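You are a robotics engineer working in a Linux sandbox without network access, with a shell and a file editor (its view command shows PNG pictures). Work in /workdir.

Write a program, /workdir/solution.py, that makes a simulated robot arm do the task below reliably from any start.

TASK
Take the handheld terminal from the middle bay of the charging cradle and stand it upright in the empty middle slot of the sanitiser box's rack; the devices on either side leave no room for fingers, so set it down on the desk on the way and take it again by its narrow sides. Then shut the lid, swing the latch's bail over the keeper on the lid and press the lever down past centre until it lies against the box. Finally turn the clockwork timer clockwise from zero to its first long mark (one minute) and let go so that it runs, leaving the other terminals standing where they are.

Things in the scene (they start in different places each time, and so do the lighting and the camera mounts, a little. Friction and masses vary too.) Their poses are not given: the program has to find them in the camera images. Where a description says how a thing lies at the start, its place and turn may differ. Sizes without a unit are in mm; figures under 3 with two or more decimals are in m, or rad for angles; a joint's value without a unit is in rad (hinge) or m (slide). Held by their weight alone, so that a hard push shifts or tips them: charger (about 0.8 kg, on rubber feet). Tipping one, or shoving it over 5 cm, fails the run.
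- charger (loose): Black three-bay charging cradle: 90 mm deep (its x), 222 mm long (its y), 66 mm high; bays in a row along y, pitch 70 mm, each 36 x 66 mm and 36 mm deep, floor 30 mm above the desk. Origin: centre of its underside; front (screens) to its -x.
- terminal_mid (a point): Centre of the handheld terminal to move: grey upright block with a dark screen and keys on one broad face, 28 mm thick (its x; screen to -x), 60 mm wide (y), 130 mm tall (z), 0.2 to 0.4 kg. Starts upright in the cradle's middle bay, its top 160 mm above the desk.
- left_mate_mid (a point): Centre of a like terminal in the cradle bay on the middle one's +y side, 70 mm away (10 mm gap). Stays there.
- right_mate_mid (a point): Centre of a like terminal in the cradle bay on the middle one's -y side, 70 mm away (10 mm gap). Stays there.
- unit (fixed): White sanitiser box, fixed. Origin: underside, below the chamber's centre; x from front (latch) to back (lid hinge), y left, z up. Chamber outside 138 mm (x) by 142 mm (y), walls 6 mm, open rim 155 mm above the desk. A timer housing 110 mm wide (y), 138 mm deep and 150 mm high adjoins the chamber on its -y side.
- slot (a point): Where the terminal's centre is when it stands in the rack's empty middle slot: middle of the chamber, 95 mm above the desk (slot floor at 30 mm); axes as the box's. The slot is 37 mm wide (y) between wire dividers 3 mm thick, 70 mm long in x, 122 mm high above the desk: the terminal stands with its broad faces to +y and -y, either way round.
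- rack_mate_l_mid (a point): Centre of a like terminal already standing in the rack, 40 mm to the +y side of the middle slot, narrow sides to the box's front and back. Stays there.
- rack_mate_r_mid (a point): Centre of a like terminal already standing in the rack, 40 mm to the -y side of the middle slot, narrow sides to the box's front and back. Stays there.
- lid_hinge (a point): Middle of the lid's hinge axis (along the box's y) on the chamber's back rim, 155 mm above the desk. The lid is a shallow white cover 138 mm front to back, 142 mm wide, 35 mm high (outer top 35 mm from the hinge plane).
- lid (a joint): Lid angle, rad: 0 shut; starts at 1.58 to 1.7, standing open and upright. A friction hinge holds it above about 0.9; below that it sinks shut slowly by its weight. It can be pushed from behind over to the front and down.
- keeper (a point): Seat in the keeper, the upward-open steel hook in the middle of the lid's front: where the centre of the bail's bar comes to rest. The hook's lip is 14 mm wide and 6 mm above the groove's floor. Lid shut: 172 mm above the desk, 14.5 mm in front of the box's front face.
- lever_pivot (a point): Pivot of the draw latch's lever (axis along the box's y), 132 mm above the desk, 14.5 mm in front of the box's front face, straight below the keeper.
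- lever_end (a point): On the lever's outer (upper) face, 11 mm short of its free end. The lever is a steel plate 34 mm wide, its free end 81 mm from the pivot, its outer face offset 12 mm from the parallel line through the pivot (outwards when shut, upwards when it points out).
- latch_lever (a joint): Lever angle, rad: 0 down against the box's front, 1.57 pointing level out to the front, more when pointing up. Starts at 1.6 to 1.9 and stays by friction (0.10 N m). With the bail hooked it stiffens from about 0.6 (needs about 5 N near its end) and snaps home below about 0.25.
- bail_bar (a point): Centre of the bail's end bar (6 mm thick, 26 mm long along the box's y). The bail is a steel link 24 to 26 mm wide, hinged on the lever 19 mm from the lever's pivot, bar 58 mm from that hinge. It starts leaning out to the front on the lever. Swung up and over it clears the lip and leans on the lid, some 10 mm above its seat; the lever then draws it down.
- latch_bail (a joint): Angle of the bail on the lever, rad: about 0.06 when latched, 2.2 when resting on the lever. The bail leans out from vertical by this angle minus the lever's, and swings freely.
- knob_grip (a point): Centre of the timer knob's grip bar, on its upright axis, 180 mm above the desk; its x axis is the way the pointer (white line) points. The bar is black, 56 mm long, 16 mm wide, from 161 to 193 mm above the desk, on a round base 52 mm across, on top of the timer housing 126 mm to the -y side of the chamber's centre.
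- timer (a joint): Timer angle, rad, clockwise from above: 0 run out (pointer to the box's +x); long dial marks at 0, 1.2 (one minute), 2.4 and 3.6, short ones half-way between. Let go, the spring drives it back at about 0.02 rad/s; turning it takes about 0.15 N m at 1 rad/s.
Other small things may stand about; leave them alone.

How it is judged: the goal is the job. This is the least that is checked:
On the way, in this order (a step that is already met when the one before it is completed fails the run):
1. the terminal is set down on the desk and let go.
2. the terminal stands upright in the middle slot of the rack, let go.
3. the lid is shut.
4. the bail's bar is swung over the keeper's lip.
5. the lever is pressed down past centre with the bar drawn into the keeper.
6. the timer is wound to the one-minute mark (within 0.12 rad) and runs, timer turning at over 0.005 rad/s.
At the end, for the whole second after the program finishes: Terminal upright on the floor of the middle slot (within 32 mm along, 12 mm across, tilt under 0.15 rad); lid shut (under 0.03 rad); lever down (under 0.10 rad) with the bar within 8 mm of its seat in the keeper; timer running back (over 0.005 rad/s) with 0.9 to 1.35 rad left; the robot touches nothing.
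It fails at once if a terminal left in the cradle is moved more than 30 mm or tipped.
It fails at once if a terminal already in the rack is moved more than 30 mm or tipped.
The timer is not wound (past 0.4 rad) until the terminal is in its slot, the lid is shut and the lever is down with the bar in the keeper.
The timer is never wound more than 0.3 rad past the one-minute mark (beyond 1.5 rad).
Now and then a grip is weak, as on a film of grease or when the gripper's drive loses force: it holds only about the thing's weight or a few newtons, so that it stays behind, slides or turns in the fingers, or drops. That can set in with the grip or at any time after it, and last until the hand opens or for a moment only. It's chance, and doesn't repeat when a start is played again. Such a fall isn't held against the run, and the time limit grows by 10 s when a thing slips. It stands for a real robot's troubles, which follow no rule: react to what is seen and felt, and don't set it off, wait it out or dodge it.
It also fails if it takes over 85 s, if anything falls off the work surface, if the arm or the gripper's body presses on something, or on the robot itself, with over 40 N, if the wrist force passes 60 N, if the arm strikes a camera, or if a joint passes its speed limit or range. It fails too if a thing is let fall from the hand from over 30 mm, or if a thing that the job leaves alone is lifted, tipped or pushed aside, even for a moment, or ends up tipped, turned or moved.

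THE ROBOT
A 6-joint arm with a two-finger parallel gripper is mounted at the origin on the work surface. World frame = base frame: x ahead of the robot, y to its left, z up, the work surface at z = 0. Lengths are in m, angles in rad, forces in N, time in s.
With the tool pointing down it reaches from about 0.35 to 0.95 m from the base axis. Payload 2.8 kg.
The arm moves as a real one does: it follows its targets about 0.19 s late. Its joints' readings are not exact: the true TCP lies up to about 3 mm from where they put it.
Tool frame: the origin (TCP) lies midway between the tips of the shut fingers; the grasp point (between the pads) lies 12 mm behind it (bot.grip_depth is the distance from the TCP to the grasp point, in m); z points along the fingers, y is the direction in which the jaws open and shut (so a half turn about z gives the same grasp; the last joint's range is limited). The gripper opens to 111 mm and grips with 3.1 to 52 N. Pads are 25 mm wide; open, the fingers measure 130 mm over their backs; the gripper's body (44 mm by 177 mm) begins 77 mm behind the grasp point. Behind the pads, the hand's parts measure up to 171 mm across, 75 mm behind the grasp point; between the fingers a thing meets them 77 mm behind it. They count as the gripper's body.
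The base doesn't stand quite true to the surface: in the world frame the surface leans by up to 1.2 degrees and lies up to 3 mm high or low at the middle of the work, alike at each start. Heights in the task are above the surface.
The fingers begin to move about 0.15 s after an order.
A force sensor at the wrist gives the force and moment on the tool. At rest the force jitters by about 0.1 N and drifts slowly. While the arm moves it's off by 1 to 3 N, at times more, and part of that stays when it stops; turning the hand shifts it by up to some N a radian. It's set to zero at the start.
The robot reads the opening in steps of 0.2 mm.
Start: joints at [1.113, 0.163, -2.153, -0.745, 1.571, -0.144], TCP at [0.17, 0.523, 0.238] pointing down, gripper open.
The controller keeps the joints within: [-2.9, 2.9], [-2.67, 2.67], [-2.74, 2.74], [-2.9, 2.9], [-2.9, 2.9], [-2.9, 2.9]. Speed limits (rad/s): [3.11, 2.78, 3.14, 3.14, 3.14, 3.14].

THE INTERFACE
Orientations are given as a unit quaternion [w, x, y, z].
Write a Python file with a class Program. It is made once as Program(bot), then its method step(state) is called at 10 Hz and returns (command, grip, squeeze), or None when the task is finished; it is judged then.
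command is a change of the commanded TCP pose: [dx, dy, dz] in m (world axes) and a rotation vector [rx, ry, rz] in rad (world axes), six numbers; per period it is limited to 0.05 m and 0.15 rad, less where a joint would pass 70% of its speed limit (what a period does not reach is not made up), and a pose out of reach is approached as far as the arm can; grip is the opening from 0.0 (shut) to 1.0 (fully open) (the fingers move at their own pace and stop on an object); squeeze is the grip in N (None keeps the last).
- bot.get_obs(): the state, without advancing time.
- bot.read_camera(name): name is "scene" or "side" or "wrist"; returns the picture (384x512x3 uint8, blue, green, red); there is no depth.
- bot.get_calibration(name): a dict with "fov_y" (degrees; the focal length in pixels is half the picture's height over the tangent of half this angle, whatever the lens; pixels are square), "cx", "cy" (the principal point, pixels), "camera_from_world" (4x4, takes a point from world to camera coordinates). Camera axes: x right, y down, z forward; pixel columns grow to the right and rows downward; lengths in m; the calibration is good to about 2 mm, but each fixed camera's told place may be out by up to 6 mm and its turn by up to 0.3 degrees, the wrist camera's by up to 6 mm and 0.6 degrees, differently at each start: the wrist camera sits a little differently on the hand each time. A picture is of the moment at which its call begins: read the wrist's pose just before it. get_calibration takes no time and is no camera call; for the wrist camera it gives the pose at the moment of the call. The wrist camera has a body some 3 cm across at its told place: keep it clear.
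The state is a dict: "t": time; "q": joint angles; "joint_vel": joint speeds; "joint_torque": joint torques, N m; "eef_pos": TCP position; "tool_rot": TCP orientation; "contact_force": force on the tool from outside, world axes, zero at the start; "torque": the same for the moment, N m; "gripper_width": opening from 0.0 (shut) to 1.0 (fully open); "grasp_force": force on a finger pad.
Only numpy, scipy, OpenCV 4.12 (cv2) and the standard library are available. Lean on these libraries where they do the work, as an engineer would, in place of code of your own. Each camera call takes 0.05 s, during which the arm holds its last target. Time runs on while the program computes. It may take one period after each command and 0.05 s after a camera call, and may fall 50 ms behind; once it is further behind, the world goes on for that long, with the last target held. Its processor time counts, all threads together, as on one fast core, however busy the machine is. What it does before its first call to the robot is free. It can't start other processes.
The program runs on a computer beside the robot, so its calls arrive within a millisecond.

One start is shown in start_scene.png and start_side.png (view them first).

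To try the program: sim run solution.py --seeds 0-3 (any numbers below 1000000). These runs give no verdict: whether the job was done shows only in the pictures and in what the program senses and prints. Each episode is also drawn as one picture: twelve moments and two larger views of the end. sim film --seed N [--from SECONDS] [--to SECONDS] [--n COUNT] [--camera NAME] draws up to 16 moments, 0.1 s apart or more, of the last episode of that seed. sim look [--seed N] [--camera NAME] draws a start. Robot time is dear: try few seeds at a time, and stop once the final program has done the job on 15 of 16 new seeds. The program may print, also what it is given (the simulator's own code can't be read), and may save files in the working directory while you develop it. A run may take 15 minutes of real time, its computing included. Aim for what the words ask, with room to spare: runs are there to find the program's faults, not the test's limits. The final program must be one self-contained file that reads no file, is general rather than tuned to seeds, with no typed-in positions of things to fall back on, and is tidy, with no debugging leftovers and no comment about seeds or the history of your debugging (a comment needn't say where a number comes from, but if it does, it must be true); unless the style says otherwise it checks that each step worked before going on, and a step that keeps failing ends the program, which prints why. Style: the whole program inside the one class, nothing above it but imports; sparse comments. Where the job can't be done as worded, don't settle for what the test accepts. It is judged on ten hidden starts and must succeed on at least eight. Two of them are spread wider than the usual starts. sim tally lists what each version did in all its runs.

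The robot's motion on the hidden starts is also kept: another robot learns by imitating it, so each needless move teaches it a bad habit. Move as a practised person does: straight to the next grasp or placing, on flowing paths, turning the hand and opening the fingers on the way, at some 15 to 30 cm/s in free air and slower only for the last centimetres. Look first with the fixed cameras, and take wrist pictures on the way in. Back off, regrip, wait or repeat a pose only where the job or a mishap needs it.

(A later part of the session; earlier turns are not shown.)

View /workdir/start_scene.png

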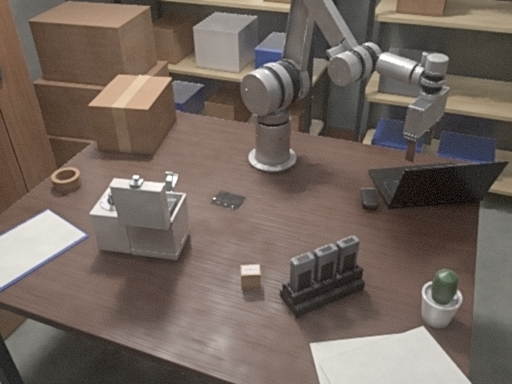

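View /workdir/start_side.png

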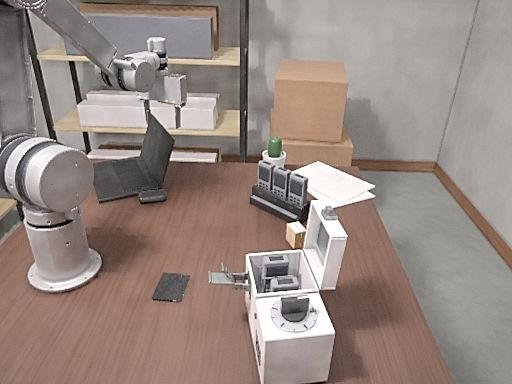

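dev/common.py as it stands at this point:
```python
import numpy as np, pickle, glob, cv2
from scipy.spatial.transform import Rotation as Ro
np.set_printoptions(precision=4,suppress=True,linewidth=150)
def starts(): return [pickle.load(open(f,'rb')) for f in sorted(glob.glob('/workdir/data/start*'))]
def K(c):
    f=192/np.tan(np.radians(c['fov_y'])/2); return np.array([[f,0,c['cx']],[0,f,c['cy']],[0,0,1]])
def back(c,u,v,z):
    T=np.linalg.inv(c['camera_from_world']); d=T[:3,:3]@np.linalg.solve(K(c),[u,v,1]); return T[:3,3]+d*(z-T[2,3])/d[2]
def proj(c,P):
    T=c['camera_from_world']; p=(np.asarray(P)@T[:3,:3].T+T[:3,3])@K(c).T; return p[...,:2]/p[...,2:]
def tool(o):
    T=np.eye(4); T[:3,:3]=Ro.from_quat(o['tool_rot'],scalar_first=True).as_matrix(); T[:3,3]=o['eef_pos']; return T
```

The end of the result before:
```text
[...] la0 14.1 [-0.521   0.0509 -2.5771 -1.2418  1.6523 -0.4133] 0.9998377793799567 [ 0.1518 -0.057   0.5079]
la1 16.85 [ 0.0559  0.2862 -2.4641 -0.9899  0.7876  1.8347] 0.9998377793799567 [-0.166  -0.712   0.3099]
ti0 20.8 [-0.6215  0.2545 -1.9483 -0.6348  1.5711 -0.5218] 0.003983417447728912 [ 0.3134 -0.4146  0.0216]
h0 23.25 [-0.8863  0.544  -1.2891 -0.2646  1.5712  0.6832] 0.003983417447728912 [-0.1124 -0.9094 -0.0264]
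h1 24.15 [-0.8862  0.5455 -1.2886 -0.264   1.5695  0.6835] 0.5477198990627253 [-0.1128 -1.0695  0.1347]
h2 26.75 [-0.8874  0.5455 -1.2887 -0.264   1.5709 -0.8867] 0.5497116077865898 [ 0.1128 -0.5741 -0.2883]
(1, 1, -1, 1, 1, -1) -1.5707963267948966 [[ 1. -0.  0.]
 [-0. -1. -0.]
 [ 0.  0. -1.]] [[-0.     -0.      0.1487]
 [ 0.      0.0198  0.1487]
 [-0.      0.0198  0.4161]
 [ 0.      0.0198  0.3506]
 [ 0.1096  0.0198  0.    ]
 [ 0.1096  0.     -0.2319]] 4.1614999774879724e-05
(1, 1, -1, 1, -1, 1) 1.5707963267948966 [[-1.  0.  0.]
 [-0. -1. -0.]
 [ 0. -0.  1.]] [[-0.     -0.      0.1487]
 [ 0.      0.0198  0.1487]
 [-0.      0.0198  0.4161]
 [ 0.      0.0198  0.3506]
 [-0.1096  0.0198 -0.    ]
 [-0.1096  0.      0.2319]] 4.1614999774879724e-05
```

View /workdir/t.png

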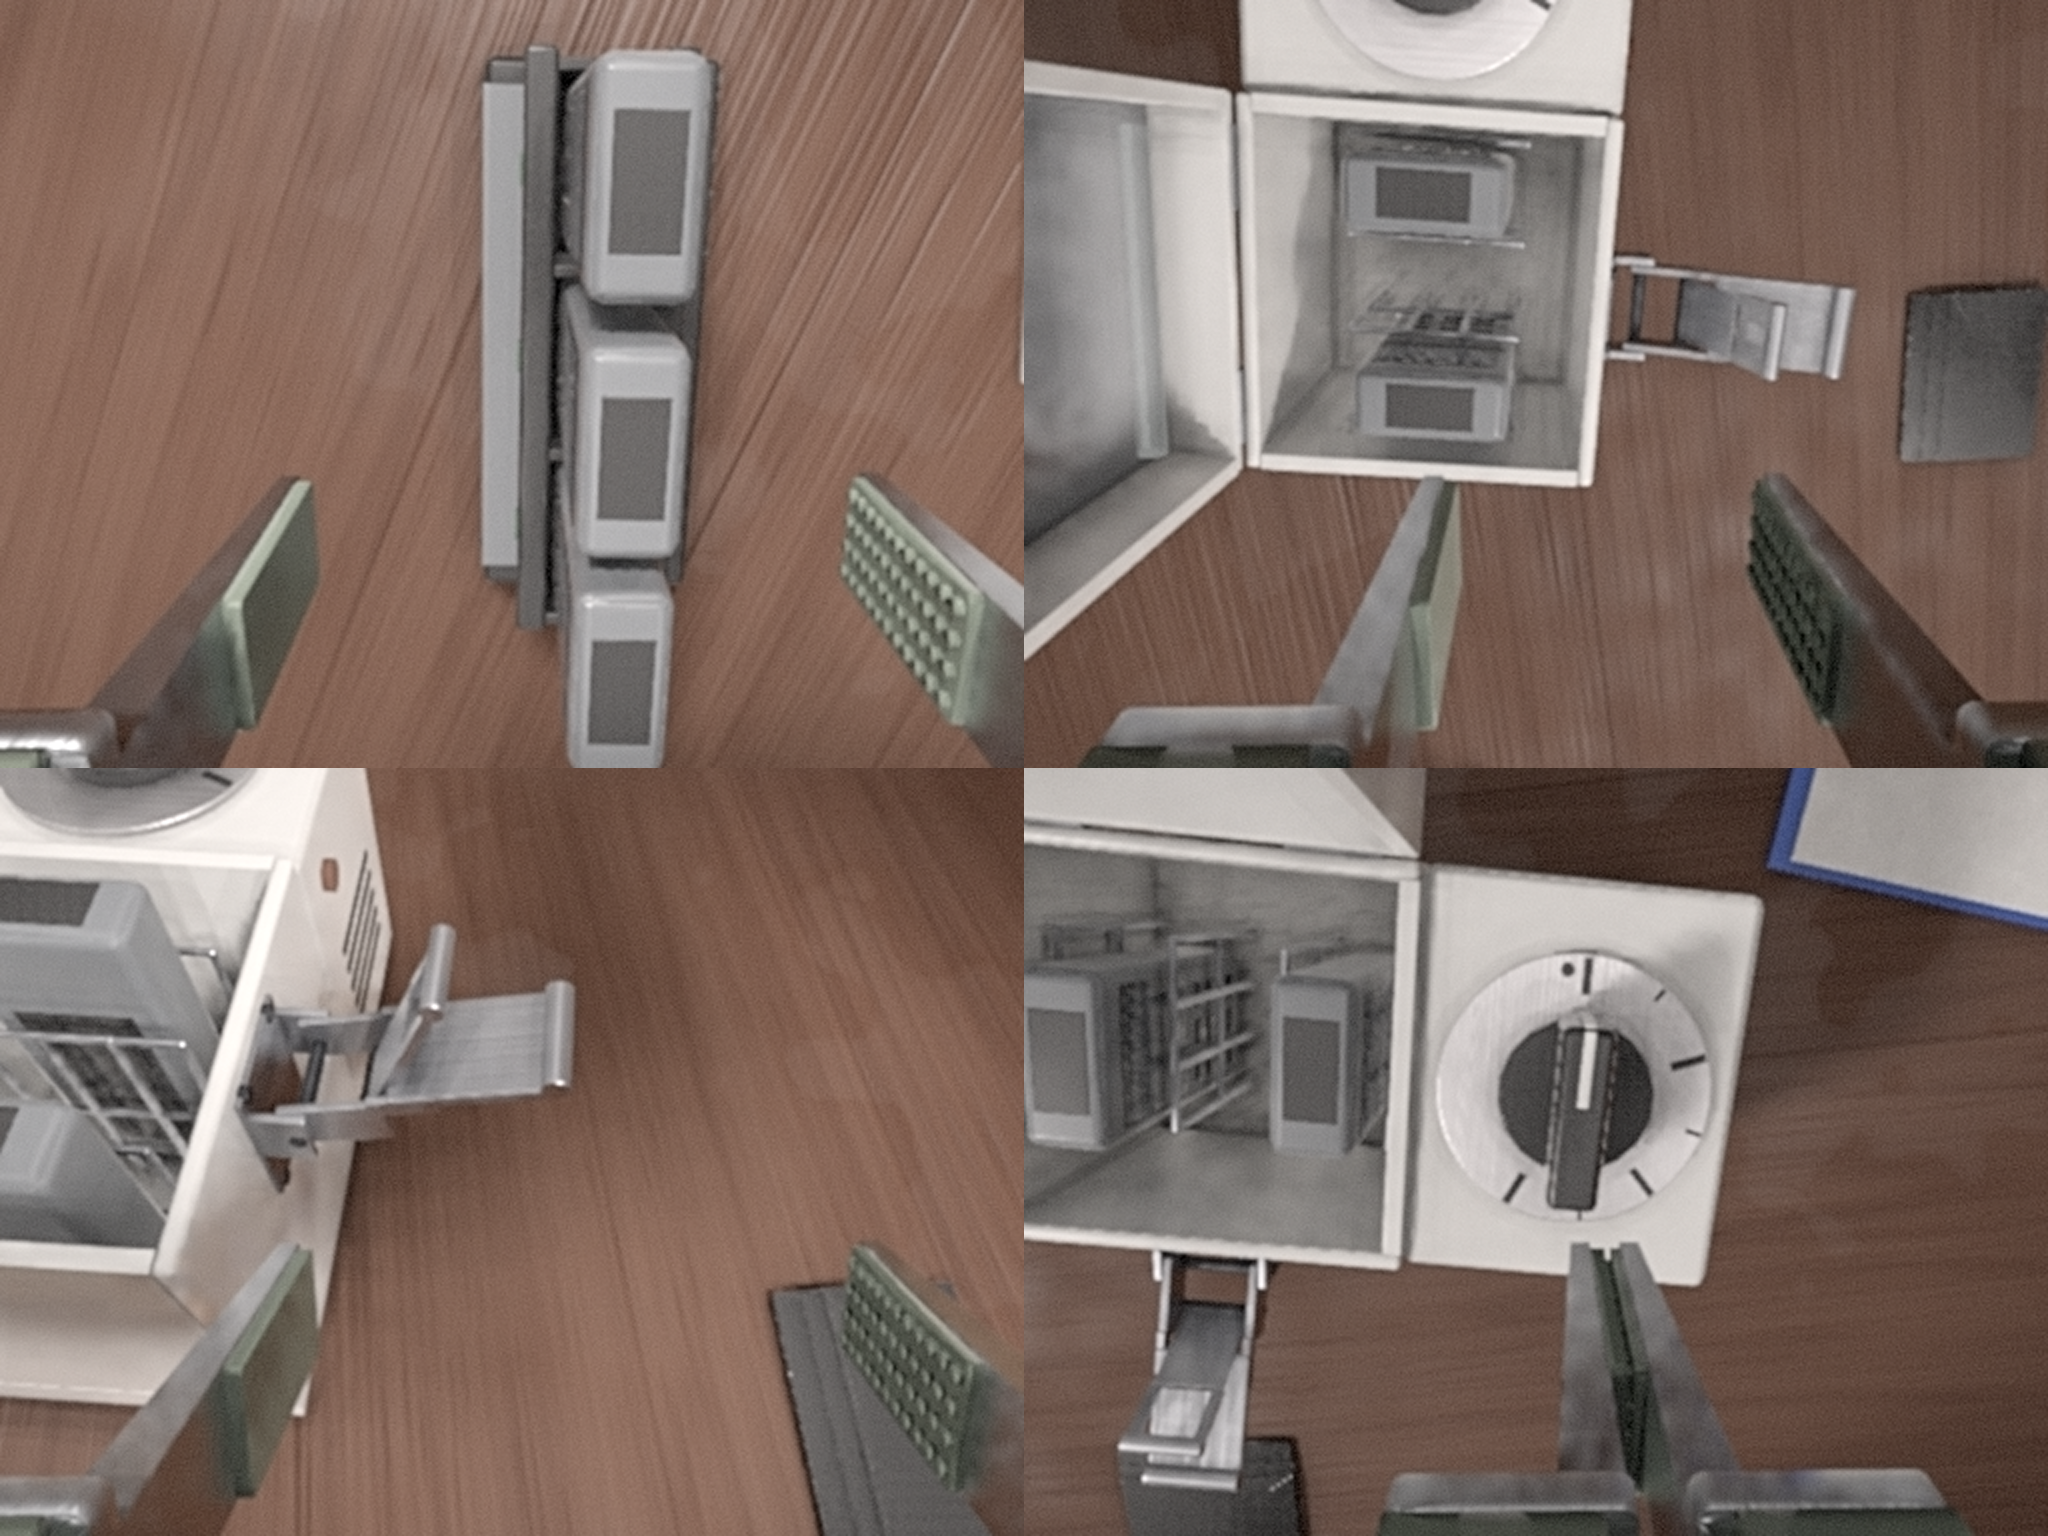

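```bash
cd /workdir/dev; python3 -c "
from common import *
S=starts()
def grey(im):
    f=cv2.GaussianBlur(im.astype(np.float32),(0,0),.8)
    return np.clip(255-(f[...,2]-f[...,1])/(f[...,2]+20)*900,0,255).astype(np.uint8)
im=[grey(S[i][n][1]) for n in ('scene','side','wrist') for i in (0,4,11)]
cv2.imwrite('../t.png',np.vstack([np.hstack(im[i:i+3]) for i in range(0,9,3)]))
im=[d['wrist'][1][192:] for d in S]
cv2.imwrite('../t2.png',np.vstack([np.hstack(im[i:i+3]) for i in range(0,12,3)]))
"
```

View /workdir/t.png

View /workdir/t2.png

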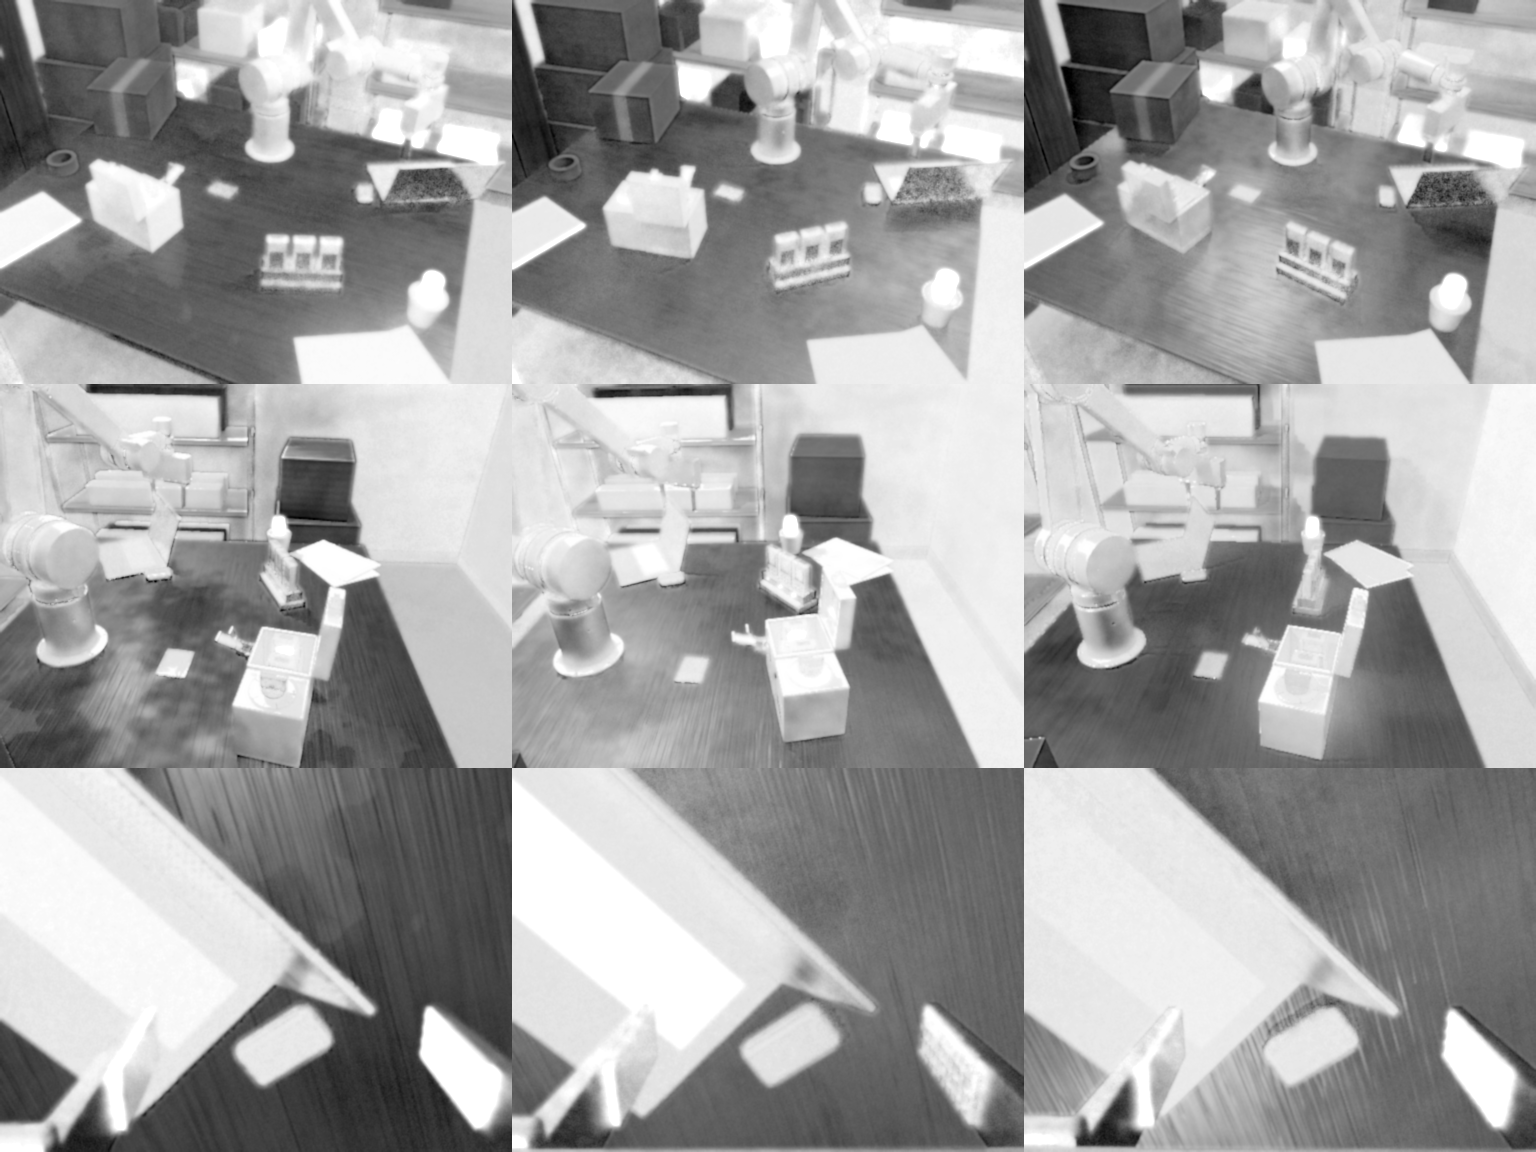

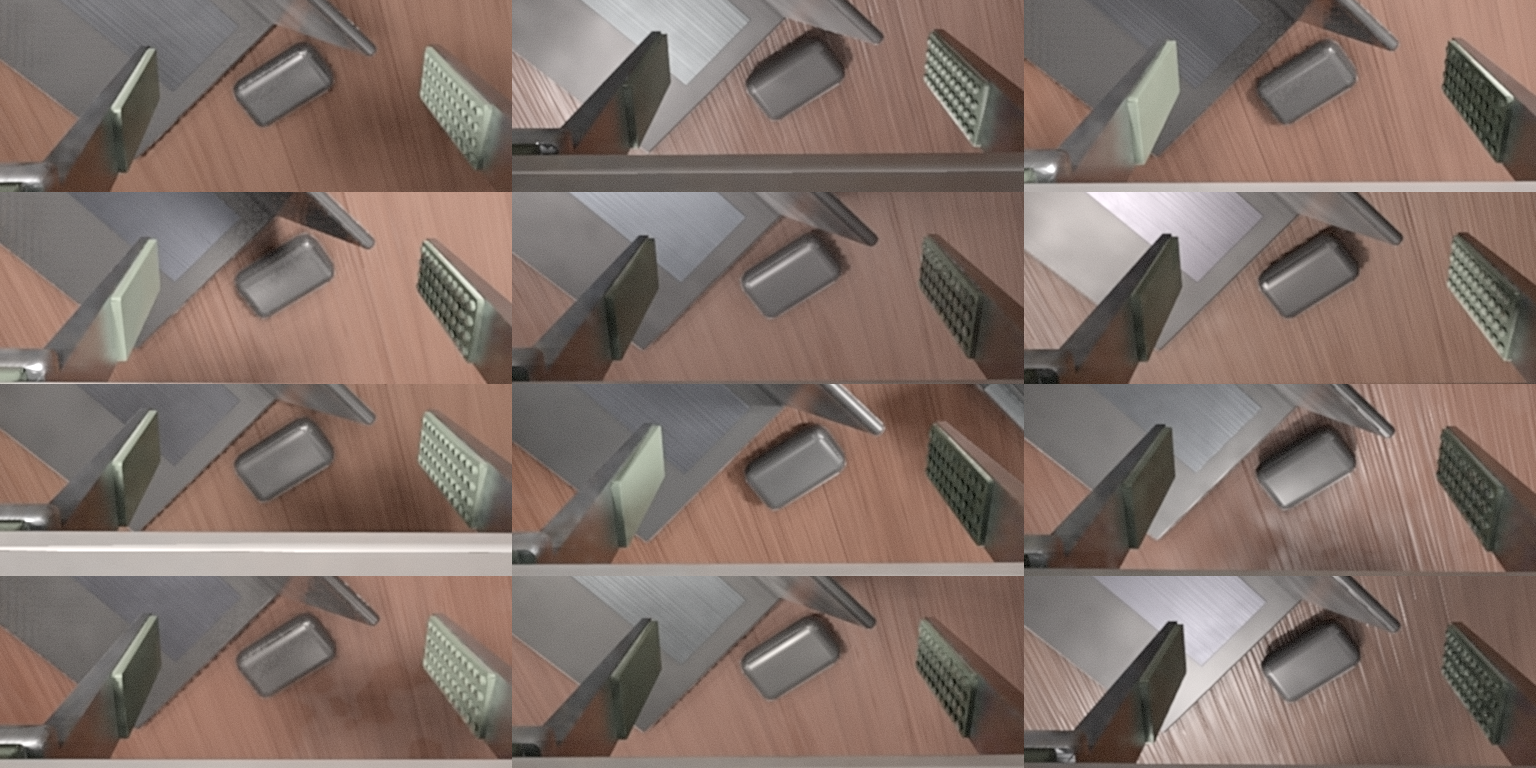

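```bash
cd /workdir/dev; cat > rect.py <<'E'
from common import *
log,pics=pickle.load(open('../data/survey.pkl','rb'))
W={p[0]:p for p in pics if p[1]=='wrist'}
def rect(p,c,yaw,z,half=.12,s=.0004):
    n=int(2*half/s); u,v=np.meshgrid((np.arange(n)-n/2)*s,(np.arange(n)-n/2)*s)
    X=np.stack([c[0]+np.cos(yaw)*u+np.sin(yaw)*v,c[1]+np.sin(yaw)*u-np.cos(yaw)*v,u*0+z],-1)
    m=proj(p[3],X).astype(np.float32); im=cv2.remap(p[4],m,None,cv2.INTER_CUBIC)
    for k in range(0,n,50): cv2.line(im,(k,0),(k,8),(0,255,255));cv2.line(im,(0,k),(8,k),(0,255,255))
    cv2.drawMarker(im,(n//2,n//2),(0,255,0)); return im
im=[rect(W[k],(.571,.325),.38,.16) for k in ('cr0','cr1','cr2')]+[rect(W[k],(.58,-.155),-.12,.155) for k in ('bx1','la0','ti0')]
cv2.imwrite('../t.png',np.vstack([np.hstack(im[:3]),np.hstack(im[3:])]))
a=cv2.resize(W['bx0'][4][220:384,160:480],None,fx=5,fy=5,interpolation=cv2.INTER_CUBIC)
b=cv2.resize(np.hstack([W['cr0'][4][220:384,30:190],W['cr0'][4][220:384,352:512]]),None,fx=5,fy=5,interpolation=cv2.INTER_CUBIC)
cv2.imwrite('../t2.png',np.vstack([a,b]))
E
python3 rect.py
```

View /workdir/t.png

View /workdir/t2.png

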